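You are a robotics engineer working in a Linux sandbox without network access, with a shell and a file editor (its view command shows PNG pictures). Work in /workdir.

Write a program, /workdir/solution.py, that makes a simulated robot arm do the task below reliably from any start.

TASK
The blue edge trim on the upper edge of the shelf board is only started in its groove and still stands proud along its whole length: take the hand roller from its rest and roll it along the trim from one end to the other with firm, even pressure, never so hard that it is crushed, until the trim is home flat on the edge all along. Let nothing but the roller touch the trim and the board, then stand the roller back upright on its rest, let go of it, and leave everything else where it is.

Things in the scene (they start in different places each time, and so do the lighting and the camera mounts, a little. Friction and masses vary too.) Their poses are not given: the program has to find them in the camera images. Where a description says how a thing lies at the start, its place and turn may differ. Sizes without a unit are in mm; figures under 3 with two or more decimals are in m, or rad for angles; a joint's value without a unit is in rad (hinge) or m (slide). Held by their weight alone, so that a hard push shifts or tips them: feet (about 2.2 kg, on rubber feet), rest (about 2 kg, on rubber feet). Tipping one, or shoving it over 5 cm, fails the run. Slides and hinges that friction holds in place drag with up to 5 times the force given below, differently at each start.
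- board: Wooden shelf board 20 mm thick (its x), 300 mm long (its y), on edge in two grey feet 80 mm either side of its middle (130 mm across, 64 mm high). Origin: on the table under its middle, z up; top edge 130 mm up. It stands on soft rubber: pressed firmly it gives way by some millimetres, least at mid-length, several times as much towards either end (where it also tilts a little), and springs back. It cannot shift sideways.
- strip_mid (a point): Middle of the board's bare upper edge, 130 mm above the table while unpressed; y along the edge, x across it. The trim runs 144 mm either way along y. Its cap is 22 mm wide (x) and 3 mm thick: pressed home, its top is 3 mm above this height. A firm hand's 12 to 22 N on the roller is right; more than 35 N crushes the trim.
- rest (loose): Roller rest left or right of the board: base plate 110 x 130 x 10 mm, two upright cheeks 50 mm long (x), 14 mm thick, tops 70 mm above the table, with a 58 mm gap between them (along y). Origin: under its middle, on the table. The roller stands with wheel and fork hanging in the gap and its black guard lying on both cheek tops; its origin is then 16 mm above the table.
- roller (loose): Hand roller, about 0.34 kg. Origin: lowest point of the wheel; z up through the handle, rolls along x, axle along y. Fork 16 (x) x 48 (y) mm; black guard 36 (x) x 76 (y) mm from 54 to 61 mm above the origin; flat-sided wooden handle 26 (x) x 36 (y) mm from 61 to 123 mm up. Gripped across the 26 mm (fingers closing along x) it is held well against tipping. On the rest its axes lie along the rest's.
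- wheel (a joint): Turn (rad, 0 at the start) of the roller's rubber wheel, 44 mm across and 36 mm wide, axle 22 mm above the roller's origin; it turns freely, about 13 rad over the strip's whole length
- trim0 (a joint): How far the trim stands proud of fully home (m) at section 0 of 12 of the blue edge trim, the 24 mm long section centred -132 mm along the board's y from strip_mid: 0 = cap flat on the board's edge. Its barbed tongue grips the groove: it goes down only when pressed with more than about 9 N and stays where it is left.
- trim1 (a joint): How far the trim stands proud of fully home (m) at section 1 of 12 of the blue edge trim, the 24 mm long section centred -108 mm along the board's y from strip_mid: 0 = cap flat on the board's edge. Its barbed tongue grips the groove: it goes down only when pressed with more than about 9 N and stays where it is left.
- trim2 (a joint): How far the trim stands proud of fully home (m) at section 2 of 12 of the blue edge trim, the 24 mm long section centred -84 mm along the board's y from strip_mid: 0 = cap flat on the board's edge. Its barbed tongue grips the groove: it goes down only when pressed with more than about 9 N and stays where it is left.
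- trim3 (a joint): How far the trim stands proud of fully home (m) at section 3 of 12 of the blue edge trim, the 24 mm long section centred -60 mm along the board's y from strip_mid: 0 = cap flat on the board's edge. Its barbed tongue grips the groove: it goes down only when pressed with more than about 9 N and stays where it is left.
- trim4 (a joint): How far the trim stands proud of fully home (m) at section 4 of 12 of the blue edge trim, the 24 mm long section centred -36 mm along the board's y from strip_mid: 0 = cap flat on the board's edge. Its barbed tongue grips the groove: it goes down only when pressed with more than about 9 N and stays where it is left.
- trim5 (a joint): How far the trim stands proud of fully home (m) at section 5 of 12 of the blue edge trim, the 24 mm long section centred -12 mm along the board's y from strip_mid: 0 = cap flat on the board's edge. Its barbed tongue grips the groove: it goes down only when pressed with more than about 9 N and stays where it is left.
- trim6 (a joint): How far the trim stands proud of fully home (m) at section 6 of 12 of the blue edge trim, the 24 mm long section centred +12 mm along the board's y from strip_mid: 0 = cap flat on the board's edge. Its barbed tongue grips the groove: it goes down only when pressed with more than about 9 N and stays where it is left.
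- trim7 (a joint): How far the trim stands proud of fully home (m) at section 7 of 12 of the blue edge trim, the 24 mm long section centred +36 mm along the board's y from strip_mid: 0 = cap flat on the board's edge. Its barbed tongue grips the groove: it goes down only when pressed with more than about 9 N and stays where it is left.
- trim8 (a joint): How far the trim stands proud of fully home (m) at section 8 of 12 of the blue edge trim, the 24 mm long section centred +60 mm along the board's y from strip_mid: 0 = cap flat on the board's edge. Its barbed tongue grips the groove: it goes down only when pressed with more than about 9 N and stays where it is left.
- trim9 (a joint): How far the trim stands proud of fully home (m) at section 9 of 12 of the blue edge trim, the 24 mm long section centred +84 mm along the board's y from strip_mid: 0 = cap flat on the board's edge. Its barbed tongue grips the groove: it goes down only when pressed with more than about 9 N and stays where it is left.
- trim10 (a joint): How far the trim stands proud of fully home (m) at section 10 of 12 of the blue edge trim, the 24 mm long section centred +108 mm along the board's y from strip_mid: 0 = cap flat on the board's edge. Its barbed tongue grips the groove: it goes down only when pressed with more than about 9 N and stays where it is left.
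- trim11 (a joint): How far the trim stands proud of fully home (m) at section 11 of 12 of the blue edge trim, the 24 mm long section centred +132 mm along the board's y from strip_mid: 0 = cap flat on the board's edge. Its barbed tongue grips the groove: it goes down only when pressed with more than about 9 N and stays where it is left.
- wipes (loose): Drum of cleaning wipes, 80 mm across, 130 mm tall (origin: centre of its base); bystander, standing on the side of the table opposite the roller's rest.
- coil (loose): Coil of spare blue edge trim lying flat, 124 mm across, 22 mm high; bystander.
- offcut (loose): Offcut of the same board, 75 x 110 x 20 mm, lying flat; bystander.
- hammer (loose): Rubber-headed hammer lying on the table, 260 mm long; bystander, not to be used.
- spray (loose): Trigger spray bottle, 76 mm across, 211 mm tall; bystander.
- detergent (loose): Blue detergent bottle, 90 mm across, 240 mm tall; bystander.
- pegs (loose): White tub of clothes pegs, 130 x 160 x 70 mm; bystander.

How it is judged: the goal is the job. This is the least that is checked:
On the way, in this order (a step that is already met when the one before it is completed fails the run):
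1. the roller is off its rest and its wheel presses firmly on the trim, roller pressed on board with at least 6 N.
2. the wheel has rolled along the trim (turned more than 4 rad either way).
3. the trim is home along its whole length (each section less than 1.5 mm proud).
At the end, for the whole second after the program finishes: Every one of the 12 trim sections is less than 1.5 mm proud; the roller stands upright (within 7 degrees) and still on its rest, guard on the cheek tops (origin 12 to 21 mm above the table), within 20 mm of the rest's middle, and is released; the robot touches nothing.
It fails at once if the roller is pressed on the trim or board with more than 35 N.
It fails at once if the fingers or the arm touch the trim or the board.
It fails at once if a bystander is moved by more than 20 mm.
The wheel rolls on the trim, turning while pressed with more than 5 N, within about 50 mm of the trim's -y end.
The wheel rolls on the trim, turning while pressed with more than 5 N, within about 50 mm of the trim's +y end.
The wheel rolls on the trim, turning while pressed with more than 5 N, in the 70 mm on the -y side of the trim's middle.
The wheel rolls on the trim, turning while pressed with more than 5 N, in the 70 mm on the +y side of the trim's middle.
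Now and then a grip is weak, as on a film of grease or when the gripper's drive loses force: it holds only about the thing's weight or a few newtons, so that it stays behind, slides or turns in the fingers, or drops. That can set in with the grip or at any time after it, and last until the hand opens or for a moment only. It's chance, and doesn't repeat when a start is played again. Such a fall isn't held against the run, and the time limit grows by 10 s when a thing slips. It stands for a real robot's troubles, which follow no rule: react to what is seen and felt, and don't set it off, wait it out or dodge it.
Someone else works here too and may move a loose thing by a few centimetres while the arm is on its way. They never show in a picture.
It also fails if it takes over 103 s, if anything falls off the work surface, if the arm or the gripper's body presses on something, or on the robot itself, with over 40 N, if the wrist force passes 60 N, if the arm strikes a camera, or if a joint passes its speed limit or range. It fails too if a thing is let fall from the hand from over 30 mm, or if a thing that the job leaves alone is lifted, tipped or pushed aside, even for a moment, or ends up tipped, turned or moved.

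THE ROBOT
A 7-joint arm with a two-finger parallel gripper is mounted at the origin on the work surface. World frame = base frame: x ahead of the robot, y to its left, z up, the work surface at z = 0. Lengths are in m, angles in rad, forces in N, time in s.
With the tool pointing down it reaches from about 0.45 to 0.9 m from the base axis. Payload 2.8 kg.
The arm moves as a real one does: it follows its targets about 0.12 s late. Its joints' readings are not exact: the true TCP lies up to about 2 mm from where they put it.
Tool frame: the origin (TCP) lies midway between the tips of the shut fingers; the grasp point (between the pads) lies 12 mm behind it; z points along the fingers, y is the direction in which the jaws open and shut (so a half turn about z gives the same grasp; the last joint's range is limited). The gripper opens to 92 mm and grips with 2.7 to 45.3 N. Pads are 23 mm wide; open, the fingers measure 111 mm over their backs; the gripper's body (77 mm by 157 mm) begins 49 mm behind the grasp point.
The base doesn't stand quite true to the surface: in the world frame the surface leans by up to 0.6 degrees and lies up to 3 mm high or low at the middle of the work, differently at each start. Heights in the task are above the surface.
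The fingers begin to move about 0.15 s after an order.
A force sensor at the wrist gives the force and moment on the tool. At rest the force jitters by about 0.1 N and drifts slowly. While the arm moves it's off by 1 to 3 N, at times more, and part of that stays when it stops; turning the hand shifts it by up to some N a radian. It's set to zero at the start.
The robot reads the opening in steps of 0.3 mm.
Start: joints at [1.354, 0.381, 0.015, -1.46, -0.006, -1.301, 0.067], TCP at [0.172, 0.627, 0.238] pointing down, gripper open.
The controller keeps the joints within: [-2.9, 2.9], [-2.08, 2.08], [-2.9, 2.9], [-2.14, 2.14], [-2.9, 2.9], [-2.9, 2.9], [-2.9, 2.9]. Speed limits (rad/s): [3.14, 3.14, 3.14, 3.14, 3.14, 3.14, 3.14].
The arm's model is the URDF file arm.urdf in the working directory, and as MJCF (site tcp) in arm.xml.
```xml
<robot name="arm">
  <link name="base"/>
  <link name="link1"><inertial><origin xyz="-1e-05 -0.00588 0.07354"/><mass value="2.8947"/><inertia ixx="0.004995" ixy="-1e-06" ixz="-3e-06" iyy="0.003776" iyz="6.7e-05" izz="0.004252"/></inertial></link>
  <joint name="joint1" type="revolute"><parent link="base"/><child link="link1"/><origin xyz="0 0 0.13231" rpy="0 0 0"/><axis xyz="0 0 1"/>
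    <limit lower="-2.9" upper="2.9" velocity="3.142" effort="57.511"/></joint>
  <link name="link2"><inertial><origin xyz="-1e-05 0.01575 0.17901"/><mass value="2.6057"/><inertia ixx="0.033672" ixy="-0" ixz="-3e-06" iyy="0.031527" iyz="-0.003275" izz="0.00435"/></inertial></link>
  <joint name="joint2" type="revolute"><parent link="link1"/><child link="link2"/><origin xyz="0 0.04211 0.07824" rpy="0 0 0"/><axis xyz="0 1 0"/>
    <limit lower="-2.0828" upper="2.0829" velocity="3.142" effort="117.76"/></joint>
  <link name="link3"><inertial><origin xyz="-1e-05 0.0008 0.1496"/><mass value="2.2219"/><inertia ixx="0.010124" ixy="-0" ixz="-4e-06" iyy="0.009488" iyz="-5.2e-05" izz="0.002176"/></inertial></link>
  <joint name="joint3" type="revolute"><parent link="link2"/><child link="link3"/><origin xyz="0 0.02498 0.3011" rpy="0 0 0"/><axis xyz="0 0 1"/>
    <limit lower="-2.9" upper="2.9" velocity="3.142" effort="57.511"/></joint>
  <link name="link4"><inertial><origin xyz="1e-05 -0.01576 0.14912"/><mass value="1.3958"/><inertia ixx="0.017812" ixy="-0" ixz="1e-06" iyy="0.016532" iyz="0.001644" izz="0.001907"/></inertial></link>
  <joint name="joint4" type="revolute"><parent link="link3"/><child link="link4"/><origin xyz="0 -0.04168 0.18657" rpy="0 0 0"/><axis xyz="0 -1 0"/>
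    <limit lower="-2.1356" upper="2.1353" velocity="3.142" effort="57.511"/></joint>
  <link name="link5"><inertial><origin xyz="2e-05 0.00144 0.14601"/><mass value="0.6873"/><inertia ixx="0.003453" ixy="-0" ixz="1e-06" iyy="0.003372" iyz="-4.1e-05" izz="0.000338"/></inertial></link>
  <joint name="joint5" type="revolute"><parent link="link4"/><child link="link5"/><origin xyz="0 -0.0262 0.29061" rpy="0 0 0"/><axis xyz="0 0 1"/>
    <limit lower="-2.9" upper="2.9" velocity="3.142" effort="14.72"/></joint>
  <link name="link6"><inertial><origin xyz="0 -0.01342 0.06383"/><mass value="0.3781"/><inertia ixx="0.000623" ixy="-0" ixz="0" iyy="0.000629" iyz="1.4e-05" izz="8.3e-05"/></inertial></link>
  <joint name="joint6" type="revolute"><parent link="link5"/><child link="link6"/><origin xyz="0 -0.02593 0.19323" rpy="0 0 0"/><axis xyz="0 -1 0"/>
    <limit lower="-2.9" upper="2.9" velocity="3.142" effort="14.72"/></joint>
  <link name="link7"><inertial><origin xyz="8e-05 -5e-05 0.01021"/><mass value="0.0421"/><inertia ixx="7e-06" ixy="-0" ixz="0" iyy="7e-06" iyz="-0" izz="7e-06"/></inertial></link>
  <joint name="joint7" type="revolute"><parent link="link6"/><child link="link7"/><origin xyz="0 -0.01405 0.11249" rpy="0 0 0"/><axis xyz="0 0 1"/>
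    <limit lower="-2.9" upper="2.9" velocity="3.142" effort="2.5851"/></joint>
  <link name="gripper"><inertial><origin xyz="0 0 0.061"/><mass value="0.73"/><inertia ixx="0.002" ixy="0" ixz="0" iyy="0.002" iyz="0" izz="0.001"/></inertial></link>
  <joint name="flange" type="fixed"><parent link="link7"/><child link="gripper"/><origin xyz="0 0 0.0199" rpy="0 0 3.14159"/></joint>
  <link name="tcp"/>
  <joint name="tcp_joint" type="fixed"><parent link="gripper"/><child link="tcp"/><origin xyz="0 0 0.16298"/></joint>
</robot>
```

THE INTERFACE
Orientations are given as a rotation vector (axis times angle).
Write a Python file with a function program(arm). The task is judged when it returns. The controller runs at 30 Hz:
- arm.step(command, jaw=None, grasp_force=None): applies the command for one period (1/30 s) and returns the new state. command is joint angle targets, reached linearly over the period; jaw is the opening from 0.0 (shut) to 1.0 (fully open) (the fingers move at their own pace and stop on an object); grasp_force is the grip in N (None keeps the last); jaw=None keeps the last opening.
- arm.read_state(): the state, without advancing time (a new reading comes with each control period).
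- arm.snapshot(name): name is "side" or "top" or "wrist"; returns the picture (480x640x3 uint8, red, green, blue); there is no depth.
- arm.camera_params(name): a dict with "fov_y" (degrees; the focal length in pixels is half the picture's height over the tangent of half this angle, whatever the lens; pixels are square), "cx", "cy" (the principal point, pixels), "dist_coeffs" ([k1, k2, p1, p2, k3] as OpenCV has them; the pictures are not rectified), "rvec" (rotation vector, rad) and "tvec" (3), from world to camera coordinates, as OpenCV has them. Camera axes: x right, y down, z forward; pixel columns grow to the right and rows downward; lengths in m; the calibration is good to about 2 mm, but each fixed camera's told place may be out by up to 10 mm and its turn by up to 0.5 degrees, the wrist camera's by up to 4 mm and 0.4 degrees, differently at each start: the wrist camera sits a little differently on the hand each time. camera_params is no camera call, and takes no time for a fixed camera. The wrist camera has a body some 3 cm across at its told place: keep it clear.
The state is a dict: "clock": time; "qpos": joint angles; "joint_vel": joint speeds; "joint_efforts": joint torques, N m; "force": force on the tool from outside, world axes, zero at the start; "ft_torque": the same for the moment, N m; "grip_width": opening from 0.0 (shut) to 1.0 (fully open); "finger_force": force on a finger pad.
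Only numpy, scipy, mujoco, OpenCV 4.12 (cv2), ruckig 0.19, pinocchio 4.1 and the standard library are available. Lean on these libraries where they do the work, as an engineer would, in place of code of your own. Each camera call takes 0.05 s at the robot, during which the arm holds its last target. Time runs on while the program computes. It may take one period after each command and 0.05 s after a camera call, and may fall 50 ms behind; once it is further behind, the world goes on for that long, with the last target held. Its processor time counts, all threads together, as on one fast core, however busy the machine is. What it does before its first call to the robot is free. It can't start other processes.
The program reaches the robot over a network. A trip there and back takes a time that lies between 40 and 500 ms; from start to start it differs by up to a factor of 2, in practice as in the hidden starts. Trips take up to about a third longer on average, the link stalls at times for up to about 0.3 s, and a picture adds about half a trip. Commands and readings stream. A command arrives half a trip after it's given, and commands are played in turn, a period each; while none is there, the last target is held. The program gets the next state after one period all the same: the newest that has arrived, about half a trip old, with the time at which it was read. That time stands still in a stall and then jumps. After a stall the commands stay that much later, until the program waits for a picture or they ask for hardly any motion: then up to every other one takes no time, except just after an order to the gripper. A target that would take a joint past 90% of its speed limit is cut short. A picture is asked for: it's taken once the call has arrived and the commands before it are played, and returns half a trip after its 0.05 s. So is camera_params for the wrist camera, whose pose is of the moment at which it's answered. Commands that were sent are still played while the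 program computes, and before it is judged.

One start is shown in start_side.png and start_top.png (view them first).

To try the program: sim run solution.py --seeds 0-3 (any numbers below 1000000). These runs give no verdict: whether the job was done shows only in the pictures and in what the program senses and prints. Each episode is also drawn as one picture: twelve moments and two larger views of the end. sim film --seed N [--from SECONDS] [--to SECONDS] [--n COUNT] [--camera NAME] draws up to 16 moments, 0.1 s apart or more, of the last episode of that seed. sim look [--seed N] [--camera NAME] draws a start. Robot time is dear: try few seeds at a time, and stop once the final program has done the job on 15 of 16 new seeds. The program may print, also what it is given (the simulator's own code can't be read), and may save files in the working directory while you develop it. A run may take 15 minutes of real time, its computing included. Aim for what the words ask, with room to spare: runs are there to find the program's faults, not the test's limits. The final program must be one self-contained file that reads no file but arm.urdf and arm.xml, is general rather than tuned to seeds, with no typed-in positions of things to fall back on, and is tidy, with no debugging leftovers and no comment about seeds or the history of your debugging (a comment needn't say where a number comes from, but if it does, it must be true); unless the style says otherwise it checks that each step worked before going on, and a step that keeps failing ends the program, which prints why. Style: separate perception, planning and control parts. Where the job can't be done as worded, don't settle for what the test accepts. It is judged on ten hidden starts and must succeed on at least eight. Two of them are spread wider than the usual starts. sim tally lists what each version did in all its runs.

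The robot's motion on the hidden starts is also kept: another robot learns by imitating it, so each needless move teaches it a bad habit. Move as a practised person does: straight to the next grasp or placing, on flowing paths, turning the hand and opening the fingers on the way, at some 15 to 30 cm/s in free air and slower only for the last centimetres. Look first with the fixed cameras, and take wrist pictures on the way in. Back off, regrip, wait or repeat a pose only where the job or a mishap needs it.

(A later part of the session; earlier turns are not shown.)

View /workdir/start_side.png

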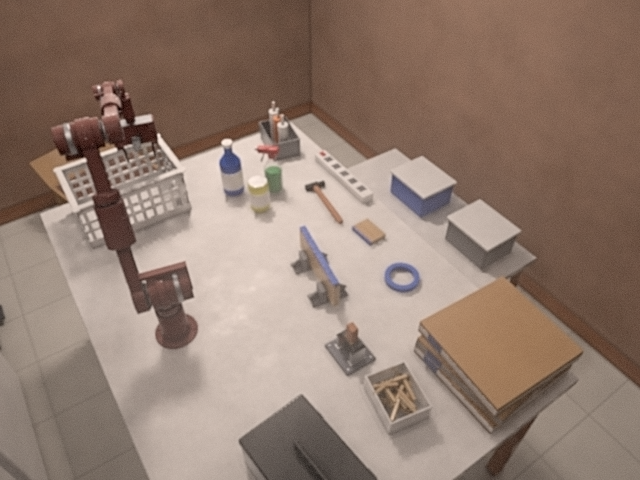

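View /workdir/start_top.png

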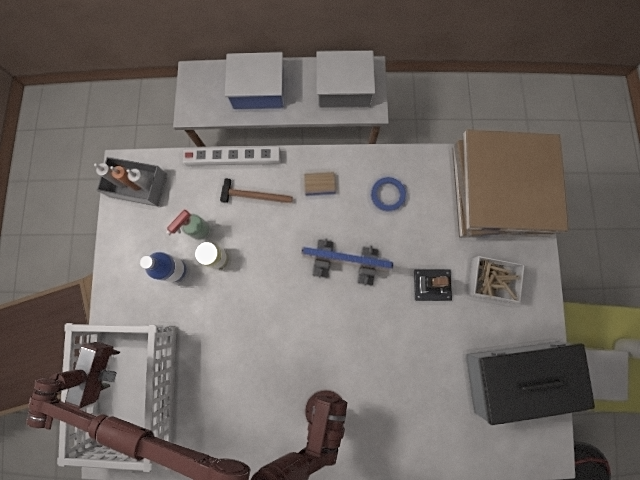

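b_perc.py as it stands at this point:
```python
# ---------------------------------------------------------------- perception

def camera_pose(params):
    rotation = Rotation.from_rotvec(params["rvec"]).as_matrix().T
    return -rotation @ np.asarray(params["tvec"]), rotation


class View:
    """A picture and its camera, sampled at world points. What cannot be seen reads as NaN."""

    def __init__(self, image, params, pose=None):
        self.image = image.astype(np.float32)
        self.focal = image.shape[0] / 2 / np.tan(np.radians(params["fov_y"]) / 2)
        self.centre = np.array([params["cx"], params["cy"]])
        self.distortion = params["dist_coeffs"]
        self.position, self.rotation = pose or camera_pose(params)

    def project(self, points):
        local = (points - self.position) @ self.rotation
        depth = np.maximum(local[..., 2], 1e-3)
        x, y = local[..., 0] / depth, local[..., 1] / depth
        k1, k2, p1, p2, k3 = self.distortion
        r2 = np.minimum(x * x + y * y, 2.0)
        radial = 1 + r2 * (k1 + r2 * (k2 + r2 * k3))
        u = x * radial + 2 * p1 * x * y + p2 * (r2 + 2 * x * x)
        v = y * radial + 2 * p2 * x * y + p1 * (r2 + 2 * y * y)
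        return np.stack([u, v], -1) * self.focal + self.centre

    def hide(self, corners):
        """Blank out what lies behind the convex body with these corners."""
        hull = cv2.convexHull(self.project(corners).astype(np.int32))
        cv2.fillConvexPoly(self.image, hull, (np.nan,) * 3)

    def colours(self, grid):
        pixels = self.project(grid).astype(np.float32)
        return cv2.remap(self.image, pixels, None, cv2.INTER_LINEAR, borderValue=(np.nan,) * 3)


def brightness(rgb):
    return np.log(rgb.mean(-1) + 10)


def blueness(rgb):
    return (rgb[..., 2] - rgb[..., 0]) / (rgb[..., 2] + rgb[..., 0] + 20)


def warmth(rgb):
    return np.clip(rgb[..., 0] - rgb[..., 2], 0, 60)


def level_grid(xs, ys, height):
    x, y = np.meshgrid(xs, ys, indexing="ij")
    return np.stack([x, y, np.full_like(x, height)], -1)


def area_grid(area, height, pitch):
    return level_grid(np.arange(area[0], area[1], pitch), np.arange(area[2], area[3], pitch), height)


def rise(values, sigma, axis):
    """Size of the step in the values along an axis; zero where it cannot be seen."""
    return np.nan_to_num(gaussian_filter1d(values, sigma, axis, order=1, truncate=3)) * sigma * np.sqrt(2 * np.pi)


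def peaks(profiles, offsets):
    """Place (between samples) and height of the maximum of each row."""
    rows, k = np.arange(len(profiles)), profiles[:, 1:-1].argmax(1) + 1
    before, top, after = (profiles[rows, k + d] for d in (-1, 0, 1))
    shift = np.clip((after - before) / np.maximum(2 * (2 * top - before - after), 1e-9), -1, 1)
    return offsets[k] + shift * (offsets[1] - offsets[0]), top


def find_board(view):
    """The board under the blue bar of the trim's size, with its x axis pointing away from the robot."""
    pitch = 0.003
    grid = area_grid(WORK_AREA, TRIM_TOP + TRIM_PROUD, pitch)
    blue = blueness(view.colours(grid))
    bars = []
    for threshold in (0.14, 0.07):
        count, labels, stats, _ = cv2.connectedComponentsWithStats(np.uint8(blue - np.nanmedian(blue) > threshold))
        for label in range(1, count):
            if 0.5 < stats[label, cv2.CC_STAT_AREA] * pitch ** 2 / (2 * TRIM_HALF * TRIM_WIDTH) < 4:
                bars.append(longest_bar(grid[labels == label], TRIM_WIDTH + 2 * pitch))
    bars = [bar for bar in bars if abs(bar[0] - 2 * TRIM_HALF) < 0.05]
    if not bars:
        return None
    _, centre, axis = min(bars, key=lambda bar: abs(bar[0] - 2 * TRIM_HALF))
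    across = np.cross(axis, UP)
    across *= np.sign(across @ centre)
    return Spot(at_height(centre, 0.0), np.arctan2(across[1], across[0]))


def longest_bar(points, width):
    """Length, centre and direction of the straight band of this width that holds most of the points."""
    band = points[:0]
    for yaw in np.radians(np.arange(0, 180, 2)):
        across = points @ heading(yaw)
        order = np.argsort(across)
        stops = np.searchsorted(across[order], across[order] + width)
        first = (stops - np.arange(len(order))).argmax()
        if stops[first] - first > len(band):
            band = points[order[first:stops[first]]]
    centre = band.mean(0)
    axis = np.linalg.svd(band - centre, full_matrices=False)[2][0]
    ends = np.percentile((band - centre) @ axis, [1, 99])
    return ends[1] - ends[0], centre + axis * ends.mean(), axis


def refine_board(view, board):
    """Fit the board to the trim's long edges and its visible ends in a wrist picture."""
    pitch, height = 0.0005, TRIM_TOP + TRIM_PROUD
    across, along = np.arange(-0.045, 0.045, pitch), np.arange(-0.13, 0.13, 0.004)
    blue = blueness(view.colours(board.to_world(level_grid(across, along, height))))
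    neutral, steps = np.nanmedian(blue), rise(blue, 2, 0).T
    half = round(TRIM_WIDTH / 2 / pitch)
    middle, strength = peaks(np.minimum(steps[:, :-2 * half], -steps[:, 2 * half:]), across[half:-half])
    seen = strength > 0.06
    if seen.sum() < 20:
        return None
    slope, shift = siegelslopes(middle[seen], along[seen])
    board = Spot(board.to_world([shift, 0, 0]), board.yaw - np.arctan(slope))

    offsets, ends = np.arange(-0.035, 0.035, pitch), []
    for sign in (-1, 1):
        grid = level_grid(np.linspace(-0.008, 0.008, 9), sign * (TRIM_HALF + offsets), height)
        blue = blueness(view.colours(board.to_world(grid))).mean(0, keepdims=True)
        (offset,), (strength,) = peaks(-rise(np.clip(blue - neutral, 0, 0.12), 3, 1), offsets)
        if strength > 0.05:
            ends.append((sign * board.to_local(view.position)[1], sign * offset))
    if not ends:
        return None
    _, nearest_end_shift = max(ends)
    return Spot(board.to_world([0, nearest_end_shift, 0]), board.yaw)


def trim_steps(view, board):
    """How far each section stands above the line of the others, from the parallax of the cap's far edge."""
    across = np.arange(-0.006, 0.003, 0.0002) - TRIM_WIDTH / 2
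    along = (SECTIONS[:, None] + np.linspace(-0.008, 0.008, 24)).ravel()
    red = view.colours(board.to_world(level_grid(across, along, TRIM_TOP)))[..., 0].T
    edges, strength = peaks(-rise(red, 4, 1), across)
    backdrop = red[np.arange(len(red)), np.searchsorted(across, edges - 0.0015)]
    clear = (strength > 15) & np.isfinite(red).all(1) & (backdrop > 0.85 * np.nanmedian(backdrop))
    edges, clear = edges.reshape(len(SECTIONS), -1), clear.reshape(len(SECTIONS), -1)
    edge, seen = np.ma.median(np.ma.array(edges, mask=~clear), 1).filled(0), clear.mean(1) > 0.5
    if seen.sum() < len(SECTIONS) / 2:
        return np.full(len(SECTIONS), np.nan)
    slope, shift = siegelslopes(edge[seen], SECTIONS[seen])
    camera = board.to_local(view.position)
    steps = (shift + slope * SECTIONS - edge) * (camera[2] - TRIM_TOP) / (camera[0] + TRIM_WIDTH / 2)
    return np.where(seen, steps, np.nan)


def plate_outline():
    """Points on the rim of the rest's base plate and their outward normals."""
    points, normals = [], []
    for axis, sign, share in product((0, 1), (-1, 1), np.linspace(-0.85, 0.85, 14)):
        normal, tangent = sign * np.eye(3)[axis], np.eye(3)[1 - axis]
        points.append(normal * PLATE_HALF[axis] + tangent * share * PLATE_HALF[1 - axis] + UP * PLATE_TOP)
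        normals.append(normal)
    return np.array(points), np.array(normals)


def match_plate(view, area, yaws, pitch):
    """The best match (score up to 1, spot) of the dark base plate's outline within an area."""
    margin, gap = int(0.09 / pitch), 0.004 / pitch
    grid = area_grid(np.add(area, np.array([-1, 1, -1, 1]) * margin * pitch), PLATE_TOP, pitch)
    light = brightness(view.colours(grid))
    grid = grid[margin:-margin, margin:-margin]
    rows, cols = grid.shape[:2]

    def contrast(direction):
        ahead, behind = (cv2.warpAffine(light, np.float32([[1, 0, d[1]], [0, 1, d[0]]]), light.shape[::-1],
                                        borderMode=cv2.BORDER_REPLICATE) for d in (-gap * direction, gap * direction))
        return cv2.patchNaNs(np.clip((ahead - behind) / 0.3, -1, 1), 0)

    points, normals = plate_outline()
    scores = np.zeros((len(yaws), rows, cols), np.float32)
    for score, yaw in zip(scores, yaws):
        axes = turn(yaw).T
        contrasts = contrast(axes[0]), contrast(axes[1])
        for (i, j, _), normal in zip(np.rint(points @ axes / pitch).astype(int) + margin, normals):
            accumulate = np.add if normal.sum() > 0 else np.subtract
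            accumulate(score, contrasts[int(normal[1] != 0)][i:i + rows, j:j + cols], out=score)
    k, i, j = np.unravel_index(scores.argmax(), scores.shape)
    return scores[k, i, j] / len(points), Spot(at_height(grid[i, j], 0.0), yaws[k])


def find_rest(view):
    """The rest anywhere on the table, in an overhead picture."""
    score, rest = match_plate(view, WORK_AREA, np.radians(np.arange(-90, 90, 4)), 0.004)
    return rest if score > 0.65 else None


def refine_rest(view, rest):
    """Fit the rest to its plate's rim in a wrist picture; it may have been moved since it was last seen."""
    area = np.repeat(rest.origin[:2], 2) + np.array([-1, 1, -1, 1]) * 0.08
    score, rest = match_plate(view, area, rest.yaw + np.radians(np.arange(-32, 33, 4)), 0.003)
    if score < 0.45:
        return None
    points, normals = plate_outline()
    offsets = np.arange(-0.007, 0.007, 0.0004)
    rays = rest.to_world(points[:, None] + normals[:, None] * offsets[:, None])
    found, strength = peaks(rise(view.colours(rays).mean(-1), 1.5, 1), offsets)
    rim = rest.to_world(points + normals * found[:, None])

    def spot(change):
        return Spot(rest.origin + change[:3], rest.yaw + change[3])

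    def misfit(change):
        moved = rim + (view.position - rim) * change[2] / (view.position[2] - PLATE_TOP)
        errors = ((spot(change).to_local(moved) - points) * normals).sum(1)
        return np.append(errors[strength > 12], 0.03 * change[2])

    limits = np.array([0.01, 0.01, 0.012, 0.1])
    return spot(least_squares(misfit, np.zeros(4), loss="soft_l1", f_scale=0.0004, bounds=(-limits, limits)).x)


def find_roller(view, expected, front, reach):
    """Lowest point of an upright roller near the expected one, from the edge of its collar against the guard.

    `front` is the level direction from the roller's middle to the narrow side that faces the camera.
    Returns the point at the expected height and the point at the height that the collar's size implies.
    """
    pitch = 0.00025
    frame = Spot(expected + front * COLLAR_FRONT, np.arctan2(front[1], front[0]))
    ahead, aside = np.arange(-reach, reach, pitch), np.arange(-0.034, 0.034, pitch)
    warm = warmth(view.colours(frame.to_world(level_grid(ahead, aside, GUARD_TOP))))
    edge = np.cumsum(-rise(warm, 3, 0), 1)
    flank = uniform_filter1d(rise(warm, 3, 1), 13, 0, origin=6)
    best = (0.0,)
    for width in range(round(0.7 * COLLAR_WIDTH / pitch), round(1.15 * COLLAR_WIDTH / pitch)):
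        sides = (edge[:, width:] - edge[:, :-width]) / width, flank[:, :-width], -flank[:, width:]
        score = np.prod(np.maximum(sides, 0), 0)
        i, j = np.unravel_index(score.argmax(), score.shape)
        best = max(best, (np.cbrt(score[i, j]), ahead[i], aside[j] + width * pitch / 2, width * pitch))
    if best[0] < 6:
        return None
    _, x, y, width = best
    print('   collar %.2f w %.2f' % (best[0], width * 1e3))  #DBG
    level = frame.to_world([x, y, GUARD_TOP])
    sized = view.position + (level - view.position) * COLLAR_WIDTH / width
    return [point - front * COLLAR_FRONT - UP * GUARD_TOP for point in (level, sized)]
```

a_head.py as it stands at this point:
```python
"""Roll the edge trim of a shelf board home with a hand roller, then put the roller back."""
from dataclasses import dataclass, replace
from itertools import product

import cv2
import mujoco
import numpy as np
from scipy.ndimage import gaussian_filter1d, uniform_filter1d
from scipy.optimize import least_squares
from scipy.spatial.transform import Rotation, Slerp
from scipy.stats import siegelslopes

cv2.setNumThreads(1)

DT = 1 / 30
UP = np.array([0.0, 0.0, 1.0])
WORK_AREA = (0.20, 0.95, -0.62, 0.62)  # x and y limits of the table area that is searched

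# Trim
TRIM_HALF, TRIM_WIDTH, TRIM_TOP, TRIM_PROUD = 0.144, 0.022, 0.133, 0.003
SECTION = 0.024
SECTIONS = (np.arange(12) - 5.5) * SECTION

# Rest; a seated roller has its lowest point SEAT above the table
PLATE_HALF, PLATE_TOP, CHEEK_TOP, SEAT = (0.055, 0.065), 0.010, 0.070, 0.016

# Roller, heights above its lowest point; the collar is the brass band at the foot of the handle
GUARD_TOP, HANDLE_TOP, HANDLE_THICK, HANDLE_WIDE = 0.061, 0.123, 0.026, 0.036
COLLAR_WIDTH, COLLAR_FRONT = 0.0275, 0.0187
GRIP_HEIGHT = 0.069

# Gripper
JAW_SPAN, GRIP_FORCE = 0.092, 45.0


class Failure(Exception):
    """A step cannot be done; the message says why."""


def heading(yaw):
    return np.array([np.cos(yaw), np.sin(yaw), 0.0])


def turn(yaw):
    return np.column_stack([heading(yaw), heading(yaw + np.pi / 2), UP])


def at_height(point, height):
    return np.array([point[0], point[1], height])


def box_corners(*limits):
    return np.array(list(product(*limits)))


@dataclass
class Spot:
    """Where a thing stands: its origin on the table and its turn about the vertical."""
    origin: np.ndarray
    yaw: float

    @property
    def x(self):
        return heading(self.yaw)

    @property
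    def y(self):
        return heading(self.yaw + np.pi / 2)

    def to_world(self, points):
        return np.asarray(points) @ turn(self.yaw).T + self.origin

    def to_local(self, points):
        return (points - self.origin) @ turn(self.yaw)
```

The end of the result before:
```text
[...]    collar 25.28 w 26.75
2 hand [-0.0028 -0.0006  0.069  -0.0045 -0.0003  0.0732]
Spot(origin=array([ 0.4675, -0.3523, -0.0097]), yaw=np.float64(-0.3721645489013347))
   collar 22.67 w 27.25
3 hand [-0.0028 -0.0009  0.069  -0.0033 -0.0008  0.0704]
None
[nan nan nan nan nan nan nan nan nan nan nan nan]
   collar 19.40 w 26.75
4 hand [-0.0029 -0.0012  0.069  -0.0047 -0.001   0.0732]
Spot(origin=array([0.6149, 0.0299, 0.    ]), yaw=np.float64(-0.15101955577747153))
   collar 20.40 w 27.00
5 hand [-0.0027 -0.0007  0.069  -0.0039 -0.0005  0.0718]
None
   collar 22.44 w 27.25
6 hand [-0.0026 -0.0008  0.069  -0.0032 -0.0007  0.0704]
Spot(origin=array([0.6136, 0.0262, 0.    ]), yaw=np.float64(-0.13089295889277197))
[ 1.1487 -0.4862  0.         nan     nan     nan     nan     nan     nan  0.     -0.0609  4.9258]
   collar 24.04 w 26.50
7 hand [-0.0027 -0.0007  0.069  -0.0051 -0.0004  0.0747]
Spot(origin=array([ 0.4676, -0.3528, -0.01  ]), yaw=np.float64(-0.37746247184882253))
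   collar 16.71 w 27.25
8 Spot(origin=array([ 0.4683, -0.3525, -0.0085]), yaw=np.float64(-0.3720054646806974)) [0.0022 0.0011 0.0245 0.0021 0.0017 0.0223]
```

```bash
cd /workdir; python3 - <<'E'
s=open('b_perc.py').read()
a=s.index("    if seen.sum() < len(SECTIONS) / 2"); b=s.index("def plate_outline")
s=s[:a]+'''    camera = board.to_local(view.position)
    heights = np.where(seen, -edge * (camera[2] - TRIM_TOP) / (camera[0] + TRIM_WIDTH / 2), np.nan)
    fits = [heights - np.polyval(np.polyfit(SECTIONS[[i, j]], heights[[i, j]], 1), SECTIONS)
            for i, j in product(np.flatnonzero(seen & (SECTIONS < 0)), np.flatnonzero(seen & (SECTIONS > 0)))]
    # No section can lie below home, so the line that counts runs along the lowest ones.
    return min(fits, key=lambda steps: np.nansum(np.maximum(steps, -4 * steps)), default=None)


'''+s[b:]
open('b_perc.py','w').write(s)
E
sed -i 's/^GRIP_HEIGHT = 0.069/GRIP_HEIGHT = 0.072  # of the fingertips/; s/0.133, 0.003/0.133, 0.004/' a_head.py
cat > c_plan.py <<'E'
# ------------------------------------------------------------------ planning
# A hand attitude is (yaw, tilt): the yaw of the tool's x axis, on whose side the wrist camera
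# sits, and the tilt from straight down about the direction in which the jaws close.

TRAVEL_HEIGHT = 0.29  # fingertips clear of the tallest bottle
CARRY_HEIGHT = 0.255  # wheel clear of the trim
HOVER_HEIGHT = 0.175  # fingertips clear of the seated handle, a held wheel clear of the cheeks
FREE_SPEED, ACCELERATION, TURN_RATE = 0.28, 0.7, 1.5
STROKE_END = 0.137  # over the outer sections once the board has tilted under the wheel


def hand_rotation(attitude):
    yaw, tilt = attitude
    cos, sin = np.cos(tilt), np.sin(tilt)
    return turn(yaw) @ np.array([[cos, 0, sin], [0, -1, 0], [sin, 0, -cos]])


def azimuth(point):
    return np.arctan2(point[1], point[0])


def unwound(yaw, point):
    """The same yaw, counted so that the last joint stays nearest to its middle at this point."""
    return azimuth(point) + (yaw - azimuth(point) + np.pi) % (2 * np.pi) - np.pi


class Kinematics:
    LIMITS = np.array([2.9, 2.08, 2.9, 2.135, 2.9, 2.9, 2.9]) - 0.01

    def __init__(self):
        self.model = mujoco.MjModel.from_xml_path("arm.xml")
        self.data = mujoco.MjData(self.model)
        self.site = self.model.site("tcp").id

    def forward(self, joints):
        self.data.qpos[:] = joints
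        mujoco.mj_kinematics(self.model, self.data)
        return self.data.site_xpos[self.site].copy(), self.data.site_xmat[self.site].reshape(3, 3).copy()

    def inverse(self, position, attitude, guess):
        """Joints for a hand pose, or None. The elbow swings aside only when the wrist is near the shoulder."""
        rotation, joints, jacobian = hand_rotation(attitude), guess.copy(), np.zeros((6, 7))
        wrist_reach = np.linalg.norm(position - 0.295 * rotation[:, 2] - 0.21 * UP)
        joints[2] = -np.tanh(0.35 * np.logaddexp(0, (0.485 - wrist_reach) / 0.016))
        for _ in range(40):
            reached, facing = self.forward(joints)
            error = np.append(position - reached, Rotation.from_matrix(rotation @ facing.T).as_rotvec())
            if np.abs(error).max() < 1e-5:
                return joints if (np.abs(joints) < self.LIMITS).all() else None
            mujoco.mj_comPos(self.model, self.data)
            mujoco.mj_jacSite(self.model, self.data, jacobian[:3], jacobian[3:], self.site)
            jacobian[:, 2] = 0
            change = jacobian.T @ np.linalg.solve(jacobian @ jacobian.T + 1e-6 * np.eye(6), error)
            joints += change / max(1.0, np.abs(change).max() / 0.4)
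        return None


def rounded(corners, radius):
    """Evenly spaced points on a polyline whose corners are rounded off, and their spacing."""
    points, t = [corners[0]], np.linspace(0, 1, 40)[:, None]
    for before, corner, after in zip(corners, corners[1:], corners[2:]):
        start, end = (corner + (other - corner) * radius / max(np.linalg.norm(other - corner), 2 * radius)
                      for other in (before, after))
        points.extend((1 - t) ** 2 * start + 2 * t * (1 - t) * corner + t ** 2 * end)
    points = np.array(points + [corners[-1]])
    distance = np.append(0, np.cumsum(np.linalg.norm(np.diff(points, axis=0), axis=1) + 1e-8))
    even = np.linspace(0, distance[-1], 200)
    return np.column_stack([np.interp(even, distance, column) for column in points.T]), even[1]


def trajectory(corners, attitudes, speed=FREE_SPEED, turning=(0.0, 1.0), gentle_end=0.0, radius=0.07):
    """Rows of (x, y, z, yaw, tilt), one per period, flowing through the corners from rest to rest.

    The attitude changes over the `turning` share of the way; the last `gentle_end` metres are slow.
    """
    points, spacing = rounded(corners, radius)
    share = np.linspace(0, 1, len(points))
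    blend = np.clip((share - turning[0]) / (turning[1] - turning[0]), 0, 1)
    angles = attitudes[0] + np.outer(blend * blend * (3 - 2 * blend), np.subtract(attitudes[1], attitudes[0]))
    curvature = np.linalg.norm(np.gradient(np.gradient(points, spacing, axis=0), spacing, axis=0), axis=1)
    twist = np.linalg.norm(np.gradient(angles, spacing, axis=0), axis=1)
    limit = np.minimum(np.sqrt(1.5 * ACCELERATION / (curvature + 1e-9)), TURN_RATE / (twist + 1e-9))
    limit = np.minimum(limit, np.where(np.arange(len(points))[::-1] * spacing < gentle_end, 0.035, speed))
    limit[[0, -1]] = 0
    for sweep in (limit, limit[::-1]):
        for k in range(1, len(sweep)):
            sweep[k] = min(sweep[k], np.sqrt(sweep[k - 1] ** 2 + 2 * ACCELERATION * spacing))
    times = np.append(0, np.cumsum(2 * spacing / (limit[1:] + limit[:-1])))
    ticks = np.arange(-DT, times[-1] + 3 * DT, DT)
    rows = np.column_stack([np.interp(ticks, times, column) for column in np.hstack([points, angles]).T])
    return uniform_filter1d(rows, 5, 0, mode="nearest")


def swing_to(start, goal):
    """Corners of a way up, round the robot's base above everything on the table, and down to the goal."""
    legs = int(abs(azimuth(goal) - azimuth(start)) / 0.75) + 1
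    legs = 1 if legs == 1 else 3 * legs
    radii = np.linspace(np.hypot(*start[:2]), np.hypot(*goal[:2]), legs + 1)
    bearings = np.linspace(azimuth(start), azimuth(goal), legs + 1)
    return [radius * heading(bearing) + UP * TRAVEL_HEIGHT for radius, bearing in zip(radii, bearings)] + [goal]


def grip_attitude(rest, board):
    """Jaws across the handle's thickness, with the camera on the side away from the board."""
    outward = np.sign(rest.y @ (rest.origin - board.origin))
    return unwound(rest.yaw + outward * np.pi / 2, rest.origin), 0.0


def stroke_over(sections, start_side):
    """From where to where along the trim to roll so as to cover these sections."""
    ends = np.clip([sections.min() - SECTION, sections.max() + SECTION], -STROKE_END, STROKE_END)
    return ends[::-1] if start_side > 0 else ends


def board_give(along):
    """Rough give of the board (m/N) under the wheel at this place on the trim."""
    return 0.00012 + 0.017 * along ** 2


E
cat > d_ctl.py <<'E'
# ------------------------------------------------------------------- control

PASS_FORCES = (18.0, 20.5, 22.0, 25.0)  # for the first pass and for those over what is left proud
FIRM_FORCE, BUMP_FORCE = 12.0, 12.0
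ARM_GIVE, FORCE_BANDWIDTH, ROLL_SPEED = 0.00017, 2.0, 0.035


class Dropped(Exception):
    """The roller is no longer between the fingers."""


class Slipped(Exception):
    """The roller is still in the hand but no longer held well."""


class Robot:
    """Streams hand poses to the arm and keeps its newest readings."""

    def __init__(self, arm):
        self.kinematics = Kinematics()
        self.arm = arm
        self.state = arm.read_state()
        self.fresh = True
        self.joints = np.array(self.state["qpos"])
        self.position, rotation = self.tcp()
        self.attitude = np.array([unwound(azimuth(rotation[:, 0]), self.position), 0.0])
        self.holding = False
        self.wrist_params = arm.camera_params("wrist")
        place, axes = camera_pose(self.wrist_params)
        self.mount = rotation.T @ (place - self.position), rotation.T @ axes

    @property
    def force(self):
        return np.array(self.state["force"])

    @property
    def opening(self):
        return self.state["grip_width"] * JAW_SPAN

    def tcp(self):
        return self.kinematics.forward(self.state["qpos"])

    def grips(self, width):
        return self.state["finger_force"] > 0.5 * GRIP_FORCE and abs(self.opening - width) < 0.003

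    def send(self, position, attitude=None, **gripper):
        attitude = self.attitude if attitude is None else attitude
        joints = self.kinematics.inverse(position, attitude, self.joints)
        if joints is None:
            raise Failure(f"the hand cannot reach {np.round(position, 3)}")
        self.joints, self.position, self.attitude = joints, np.array(position), np.array(attitude)
        state = self.arm.step(joints, **gripper)
        self.fresh, self.state = state["clock"] > self.state["clock"], state
        if self.holding and self.opening < 0.5 * HANDLE_THICK:
            self.holding = False
            raise Dropped

    def wait_for(self, condition, timeout):
        for _ in range(round(timeout / DT)):
            if condition():
                return True
            self.send(self.position)
        return condition()

    def try_move(self, corners, attitude=None, stop=None, **style):
        """Move through the corners; False if a bump or the `stop` condition cut the move short."""
        attitude = self.attitude if attitude is None else attitude
        allowed = max(BUMP_FORCE, np.linalg.norm(self.force) + 0.5 * BUMP_FORCE)
        for row in trajectory([self.position, *corners], (self.attitude, attitude), **style):
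            self.send(row[:3], row[3:])
            if np.linalg.norm(self.force) > allowed or (stop and stop()):
                for position in np.linspace(self.position, self.tcp()[0], 5)[1:]:
                    self.send(position)
                return False
        return True

    def move(self, corners, attitude=None, **style):
        if not self.try_move(corners, attitude, **style):
            raise Failure(f"the hand met something unexpected at {np.round(self.position, 3)}")

    def close(self):
        self.send(self.position, jaw=0.0, grasp_force=GRIP_FORCE)
        before = [self.opening]
        for _ in range(round(1.5 / DT)):
            self.send(self.position)
            if self.fresh:
                before.append(self.opening)
            if self.state["finger_force"] > 0.5 and len(before) > 3 and np.ptp(before[-3:]) < 0.0005:
                break

    def open(self, width=JAW_SPAN):
        self.holding = False
        enough = min(width - 0.001, self.opening + 0.02)
        self.send(self.position, jaw=width / JAW_SPAN)
        if not self.wait_for(lambda: self.opening > enough, 2.0):
            raise Failure("the fingers do not open")

    def overhead_view(self):
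        return View(self.arm.snapshot("top"), self.arm.camera_params("top"))

    def wrist_view(self):
        self.wait_for(lambda: np.linalg.norm(self.tcp()[0] - self.position) < 0.002, 0.7)
        image = self.arm.snapshot("wrist")
        self.state = self.arm.read_state()
        position, rotation = self.tcp()
        return View(image, self.wrist_params, (position + rotation @ self.mount[0], rotation @ self.mount[1]))

    def hide_hand(self, view):
        """Blank out the gripper, and the roller if it is held, in a wrist picture just taken."""
        position, rotation = self.tcp()
        half = self.opening / 2
        parts = [box_corners((-0.04, 0.039), (-0.08, 0.08), (-0.1, -0.057))]
        parts += [box_corners((-0.012, 0.012), (side * half, side * (half + 0.008)), (-0.06, 0.0)) for side in (-1, 1)]
        if self.holding:
            parts.append(box_corners((-0.043, 0.043), (-0.022, 0.022), (0.005, 0.02)))
        for corners in parts:
            view.hide(position + corners @ rotation.T)


class Job:
    """The steps of the task, each checked before the next one starts."""

    def __init__(self, robot):
        self.robot = robot
        self.scene = robot.overhead_view()
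        self.board, self.rest = find_board(self.scene), find_rest(self.scene)
        print(self.board, self.rest)  #DBG
        if self.board is None or self.rest is None:
            raise Failure("the overhead picture does not show both the trim and the roller's rest")
        self.wheel_in_hand = np.array([0.0, 0.0, GRIP_HEIGHT])  # the roller's lowest point, tool frame
        self.to_press = np.ones(len(SECTIONS), bool)
        self.passes = 0
        self.trim_home = False
        self.unloaded = 0.0  # vertical force reading with the roller hanging free

    def run(self):
        for _ in range(6):
            try:
                if not self.trim_home:
                    self.take_roller()
                    try:
                        self.press_trim_home()
                    except Slipped:
                        print("The roller slipped in the fingers; taking a new grip at the rest.")
                self.put_roller_back()
                if self.trim_home:
                    return self.leave_roller()
            except Dropped:
                print("The roller left the fingers.", self.robot.state["clock"])
                self.robot.open()
                self.robot.move([at_height(self.robot.position, 0.32)])
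                self.robot.wrist_view(); self.robot.overhead_view(); self.robot.arm.snapshot("side")
        raise Failure("the roller keeps slipping")

    # The roller and its rest

    def wheel(self):
        position, rotation = self.robot.tcp()
        return position + rotation @ self.wheel_in_hand

    def hand_for(self, wheel, attitude):
        return wheel - hand_rotation(attitude) @ self.wheel_in_hand

    def look_at_rest(self):
        """Update the rest's place from above and return where the roller stands in it, if it does."""
        view = self.robot.wrist_view()
        self.robot.hide_hand(view)
        self.update_rest(view)
        front = heading(grip_attitude(self.rest, self.board)[0])
        found = find_roller(view, self.rest.origin + UP * SEAT, front, 0.012)
        print(self.robot.state["clock"], self.rest, found and self.rest.to_local(np.array(found)).round(4).ravel())  #DBG
        return found and found[0]

    def update_rest(self, view):
        rest = refine_rest(view, replace(self.rest, origin=at_height(self.rest.origin, 0.0)))
        if rest is None:
            raise Failure("the rest is not in the wrist picture")
        self.rest = rest

    def look_at_grip(self):
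        """Measure the roller's place in the hand; return the picture, and whether it has slid."""
        view = self.robot.wrist_view()
        position, rotation = self.robot.tcp()
        found = find_roller(view, self.wheel(), heading(self.robot.attitude[0]), 0.028)
        self.unloaded = self.robot.force[2]
        self.robot.hide_hand(view)
        if found is None:
            return view, True
        level, sized = (np.array(found) - position) @ rotation
        print(self.robot.state["clock"], 'in hand', level.round(4), sized.round(4))  #DBG
        slid = abs(level[0] - self.wheel_in_hand[0]) > 0.005
        self.wheel_in_hand = sized if slid else level
        return view, slid

    def take_roller(self):
        robot = self.robot
        for _ in range(4):
            hover = at_height(self.rest.origin, HOVER_HEIGHT)
            near = np.hypot(*(hover - robot.position)[:2]) < 0.03
            way = [at_height(robot.position, HOVER_HEIGHT)] if near else swing_to(robot.position, hover)
            robot.move(way, grip_attitude(self.rest, self.board), turning=(0.05, 0.9))
            roller = self.look_at_rest()
            if roller is None:
                raise Failure("the roller is not on its rest")
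            grip = roller + UP * GRIP_HEIGHT
            if not robot.try_move([roller + UP * (HANDLE_TOP + 0.015), grip], grip_attitude(self.rest, self.board),
                                  speed=0.16, turning=(0, 0.4), gentle_end=0.005, radius=0.02):
                continue
            for _ in range(2):
                robot.close()
                if robot.grips(HANDLE_THICK):
                    robot.holding = True
                    self.wheel_in_hand = np.array([0.0, 0.0, GRIP_HEIGHT])
                    return
                print("The grip is not firm; gripping again.")
                robot.open()
        raise Failure("no firm grip on the roller's handle")

    def put_roller_back(self):
        """Carry the roller over the rest, lower it until the cheeks bear it, and let go."""
        robot = self.robot
        for _ in range(3):
            hover = at_height(self.rest.origin, HOVER_HEIGHT + max(0.0, self.wheel_in_hand[2] - GRIP_HEIGHT))
            way = [at_height(hover, CARRY_HEIGHT), hover]
            if np.hypot(*(hover - robot.position)[:2]) < 0.03:
                way = [at_height(robot.position, hover[2])]
            elif robot.position[2] < CARRY_HEIGHT - 0.025:
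                way.insert(0, at_height(robot.position, CARRY_HEIGHT))
            robot.move(way, grip_attitude(self.rest, self.board), turning=(0.05, 0.9))
            view, slid = self.look_at_grip()
            self.update_rest(view)
            print(self.rest)  #DBG
            attitude = grip_attitude(self.rest, self.board)
            seat = self.hand_for(self.rest.origin + UP * SEAT, attitude)
            doubt = 0.015 if slid else 0.008
            self.lower([seat + UP * (CHEEK_TOP - SEAT + 0.02), seat], attitude, doubt)
            print('seat err', robot.tcp()[0][2] - seat[2], robot.force)  #DBG
            if robot.tcp()[0][2] < seat[2] + doubt:
                return robot.open()
        raise Failure("the roller does not go down into its rest")

    def lower(self, corners, attitude, doubt):
        """Lower the roller along the corners, and further if need be, until something bears its weight."""
        robot = self.robot

        def borne(share=1.0):
            return robot.force[2] - self.unloaded > 2.2 * share

        if robot.try_move(corners, attitude, lambda: borne(2.5), speed=0.14, turning=(0, 0.4), gentle_end=doubt,
                          radius=0.02):
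            while not borne():
                if robot.position[2] < corners[-1][2] - 0.025:
                    raise Failure("nothing bears the roller where it should stand")
                robot.send(robot.position - UP * 0.006 * DT * robot.fresh)

    def leave_roller(self):
        self.robot.move([at_height(self.robot.position, HOVER_HEIGHT)])
        roller = self.look_at_rest()
        if roller is None or np.hypot(*self.rest.to_local(roller)[:2]) > 0.015:
            raise Failure("the roller does not stand in the middle of its rest")

    # The trim

    def press_trim_home(self):
        while not self.trim_home:
            if self.passes == len(PASS_FORCES):
                self.put_roller_back()
                self.leave_roller()
                raise Failure(f"trim sections {np.flatnonzero(self.to_press)} stay proud")
            if self.to_press.any():
                sections = SECTIONS[self.to_press]
                start, end = stroke_over(sections, self.board.to_local(self.wheel())[1] - sections.mean())
                self.approach_trim(start)
                for _ in range(3):
                    if self.roll(start, end, PASS_FORCES[self.passes]):
                        break
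                    start = self.regrip_on_trim()
                else:
                    raise Slipped
            self.inspect_trim()

    def approach_trim(self, start):
        """Bring the wheel just above the trim; coming from the rest, sight the trim and the grip on the way."""
        robot = self.robot
        if robot.position[2] < HOVER_HEIGHT:
            self.board.origin[2] = self.rest.origin[2]
            outlook = self.board.to_world([-0.045, np.sign(start) * STROKE_END, CARRY_HEIGHT])
            robot.move([at_height(robot.position, outlook[2]), outlook], (self.board.yaw, 0.0), turning=(0.25, 1))
            view, slid = self.look_at_grip()
            if slid or not robot.grips(HANDLE_THICK):
                raise Slipped
            board = refine_board(view, self.board)
            print(board)  #DBG
            if board is None:
                raise Failure("the trim is not in the wrist picture")
            self.board = board
        attitude = (self.board.yaw, 0.0)
        above = self.hand_for(self.board.to_world([0, start, TRIM_TOP + TRIM_PROUD + 0.007]), attitude)
        robot.move([above + UP * 0.02, above], attitude)

    def roll(self, start, end, force):
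        """Press on the trim at `start` and roll to `end` under force control; False if the grip gives way."""
        robot, board = self.robot, self.board
        along, speed, direction = start, 0.0, np.sign(end - start)
        level = robot.position[2] + force * board_give(start)
        rolling, touch, load, low = False, None, 0.0, 0
        for _ in range(round((8 + 2 * abs(end - start) / ROLL_SPEED) / DT)):
            if robot.fresh:
                load = robot.force[2] - self.unloaded
                urgency = 3.0 if load > force + 6 else 1.0
                level += urgency * FORCE_BANDWIDTH * (ARM_GIVE + board_give(along)) * (load - force) * DT
            _, reached, height = board.to_local(self.wheel())
            surface = height + max(load, 0) * board_give(reached)
            if touch is None and load > 2:
                touch = surface
            if touch is None and height < TRIM_TOP - 0.025:
                raise Failure("the wheel does not meet the trim")
            if not robot.grips(HANDLE_THICK) or (touch is not None and surface < touch - 0.012):
                print('slip', robot.state['clock'], touch, surface, load)  #DBG
                return False
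            if load > FIRM_FORCE:
                self.to_press &= np.abs(SECTIONS - reached) > 0.3 * SECTION
            rolling = rolling or load > force - 2
            left = abs(end - along)
            if left < 1e-6 and abs(end - reached) < 0.004 and load > force - 2:
                print('rolled', touch, surface, self.to_press.sum())  #DBG
                return True
            if rolling:
                speed = min(ROLL_SPEED, speed + 0.1 * DT, np.sqrt(2 * 0.05 * left), left / DT)
                along += direction * speed * DT
            hand = self.hand_for(board.to_world([0, along, 0]), robot.attitude)
            robot.send(at_height(hand, level - force * board_give(along)))
        raise Failure("the roller does not get along the trim under firm pressure")

    def regrip_on_trim(self):
        raise Slipped

    def inspect_trim(self):
        """Lift off and look at the whole trim from over its middle, on the way back to the rest."""
        robot = self.robot
        outlook = self.board.to_world([0.02, 0, CARRY_HEIGHT - 0.015])
        robot.move([at_height(robot.position, outlook[2]), outlook], (self.board.yaw, 0.0))
        view, _ = self.look_at_grip()
        board = refine_board(view, self.board)
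        steps = board and trim_steps(view, board)
        print(board, 'steps', None if steps is None else (steps * 1e3).round(1))  #DBG
        if steps is None:
            raise Failure("the trim cannot be inspected")
        self.to_press |= steps > 0.001
        self.passes += 1
        self.trim_home = not self.to_press.any()


def program(arm):
    try:
        Job(Robot(arm)).run()
        print("The trim is home and the roller is back on its rest.")
    except Failure as reason:
        print(f"Stopped: {reason}.")
E
cat > mk.sh <<'E'
cat a_head.py b_perc.py c_plan.py d_ctl.py > full.py; cat full.py rec.py > dev.py; grep -v '#DBG' full.py > solution.py
E
sh mk.sh; sim run dev.py --seeds 0-3
```

```text
seed 0: ran (21.8 s, 0.27 s of it while the program computed)
  peaks (forces smoothed over 0.04 s; joint_speed as a share of its limit): {'wrist_N': 20.28, 'joint_speed': 0.39}
  printed:
    Spot(origin=array([ 0.45183129, -0.05100874,  0.        ]), yaw=np.float64(-0.28630498980161)) Spot(origin=array([0.364, 0.336, 0.   ]), yaw=np.float64(0.17453292519943295))
       collar 25.91 w 27.75
    3.35 Spot(origin=array([0.35499419, 0.33205037, 0.00088814]), yaw=np.float64(0.18084774721184196)) [-0.0056 -0.0017  0.016  -0.0056 -0.0012  0.0182]
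       collar 24.20 w 29.00
    7.6917 in hand [-0.0015  0.0005  0.072 ] [ 0.0016 -0.      0.064 ]
    Spot(origin=array([ 0.44191503, -0.04852926,  0.00088814]), yaw=np.float64(-0.2976412458740259))
    rolled 0.13731606520446116 0.13045011224488767 0
       collar 27.15 w 29.00
    20.4583 in hand [-0.0015  0.0005  0.072 ] [ 0.0016 -0.      0.064 ]
    Spot(origin=array([ 0.44329017, -0.0505021 ,  0.00088814]), yaw=np.float64(-0.2890105817941039)) steps None
    Stopped: the trim cannot be inspected.
    LOG d/r_865391.pkl
seed 1: ran (33.33 s, 0.22 s of it while the program computed)
  peaks (forces smoothed over 0.04 s; joint_speed as a share of its limit): {'wrist_N': 22.91, 'joint_speed': 0.44}
  printed:
    Spot(origin=array([0.52997345, 0.01467987, 0.        ]), yaw=np.float64(0.27414247149725657)) Spot(origin=array([0.448, 0.272, 0.   ]), yaw=np.float64(-0.03490658503988659))
       collar 15.16 w 28.25
    3.8 Spot(origin=array([ 0.45292363,  0.25555594, -0.00370705]), yaw=np.float64(-0.07868914789399811)) [ 0.0051 -0.0035  0.016   0.0045 -0.0014  0.0225]
       collar 18.50 w 28.50
    7.4667 in hand [-0.0008 -0.0037  0.072 ] [ 0.0014 -0.004   0.0666]
    Spot(origin=array([ 0.53204561,  0.0039897 , -0.00370705]), yaw=np.float64(0.2643019019213024))
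    Stopped: the roller does not get along the trim under firm pressure.
    LOG d/r_241675.pkl
seed 2: ran (33.87 s, 0.28 s of it while the program computed)
  peaks (forces smoothed over 0.04 s; joint_speed as a share of its limit): {'wrist_N': 19.65, 'joint_speed': 0.37}; upsets: ['feet was moved 19 mm at 14.0 s']
  printed:
    Spot(origin=array([ 0.50997165, -0.09730141,  0.        ]), yaw=np.float64(-0.24690572408415734)) Spot(origin=array([0.432, 0.272, 0.   ]), yaw=np.float64(-0.3141592653589793))
       collar 27.30 w 28.00
    3.8333 Spot(origin=array([ 0.41743097,  0.26412174, -0.00638235]), yaw=np.float64(-0.36622591042046937)) [0.0018 0.0003 0.016  0.0017 0.0015 0.0204]
       collar 27.79 w 29.50
    8.0417 in hand [-0.0015 -0.0005  0.072 ] [ 0.0026 -0.0011  0.0616]
    Spot(origin=array([ 0.49507146, -0.09285585, -0.00638235]), yaw=np.float64(-0.25446102149549893))
    rolled 0.13717861232611805 0.12959164853198116 0
       collar 28.57 w 29.50
    20.8 in hand [-0.0015 -0.0003  0.072 ] [ 0.0026 -0.0009  0.0616]
    Spot(origin=array([ 0.51351677, -0.10562242, -0.00638235]), yaw=np.float64(-0.24996604511771386)) steps [0.5 0.  0.4 nan nan nan nan nan nan 0.  0.9 1.1]
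    rolled 0.1315155417438009 0.13035429433202922 0
       collar 28.65 w 29.75
    26.4833 in hand [-0.0015 -0.0004  0.072 ] [ 0.0031 -0.0011  0.0604]
    Spot(origin=array([ 0.51512288, -0.10163401, -0.00638235]), yaw=np.float64(-0.2396129856442115)) steps [0.4 0.  0.1 nan nan nan nan nan nan 0.  0.5 0.9]
       collar 35.42 w 28.75
    29.1583 in hand [-0.0012 -0.0003  0.072 ] [ 0.0014 -0.0007  0.0653]
    Spot(origin=array([ 0.41806165,  0.26440445, -0.00556252]), yaw=np.float64(-0.36186460328421466))
    seat err -0.0006605348007484441 [-0.33454616 -0.25196002 -1.17467255]
       collar 27.23 w 28.00
    32.475 Spot(origin=array([ 0.41895079,  0.26732504, -0.0056659 ]), yaw=np.float64(-0.3651333362033777)) [ 0.0003 -0.0012  0.016   0.0001 -0.0002  0.0204]
    The trim is home and the roller is back on its rest.
    LOG d/r_870151.pkl
seed 3: ran (21.87 s, 0.31 s of it while the program computed)
  peaks (forces smoothed over 0.04 s; joint_speed as a share of its limit): {'wrist_N': 21.88, 'joint_speed': 0.34}; upsets: ['feet was moved 25 mm at 7.5 s']
  printed:
    Spot(origin=array([ 0.43299463, -0.11610121,  0.        ]), yaw=np.float64(0.04037586741675964)) Spot(origin=array([0.408, 0.232, 0.   ]), yaw=np.float64(-0.24434609527920614))
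       collar 21.87 w 27.25
    3.9333 Spot(origin=array([ 0.40308712,  0.24037362, -0.00162621]), yaw=np.float64(-0.27556286286874176)) [ 0.0021 -0.0002  0.016   0.0022 -0.0007  0.0138]
       collar 30.66 w 27.00
    7.975 in hand [-0.0008 -0.0007  0.072 ] [-0.0019 -0.0006  0.0749]
    Spot(origin=array([ 0.41982866, -0.08522316, -0.00162621]), yaw=np.float64(0.04309295746251171))
    rolled 0.13793269686083667 0.13201736595241886 0
       collar 28.74 w 27.25
    20.5167 in hand [-0.0008 -0.0006  0.072 ] [-0.0013 -0.0005  0.0734]
    Spot(origin=array([ 0.42281112, -0.08759522, -0.00162621]), yaw=np.float64(0.0439288638031235)) steps None
    Stopped: the trim cannot be inspected.
    LOG d/r_44858.pkl
seed 0 drawn, picture: /workdir/pics/film_8_0.png
seed 1 drawn, picture: /workdir/pics/film_8_1.png
seed 2 drawn, picture: /workdir/pics/film_8_2.png
seed 3 drawn, picture: /workdir/pics/film_8_3.png
4 run
```

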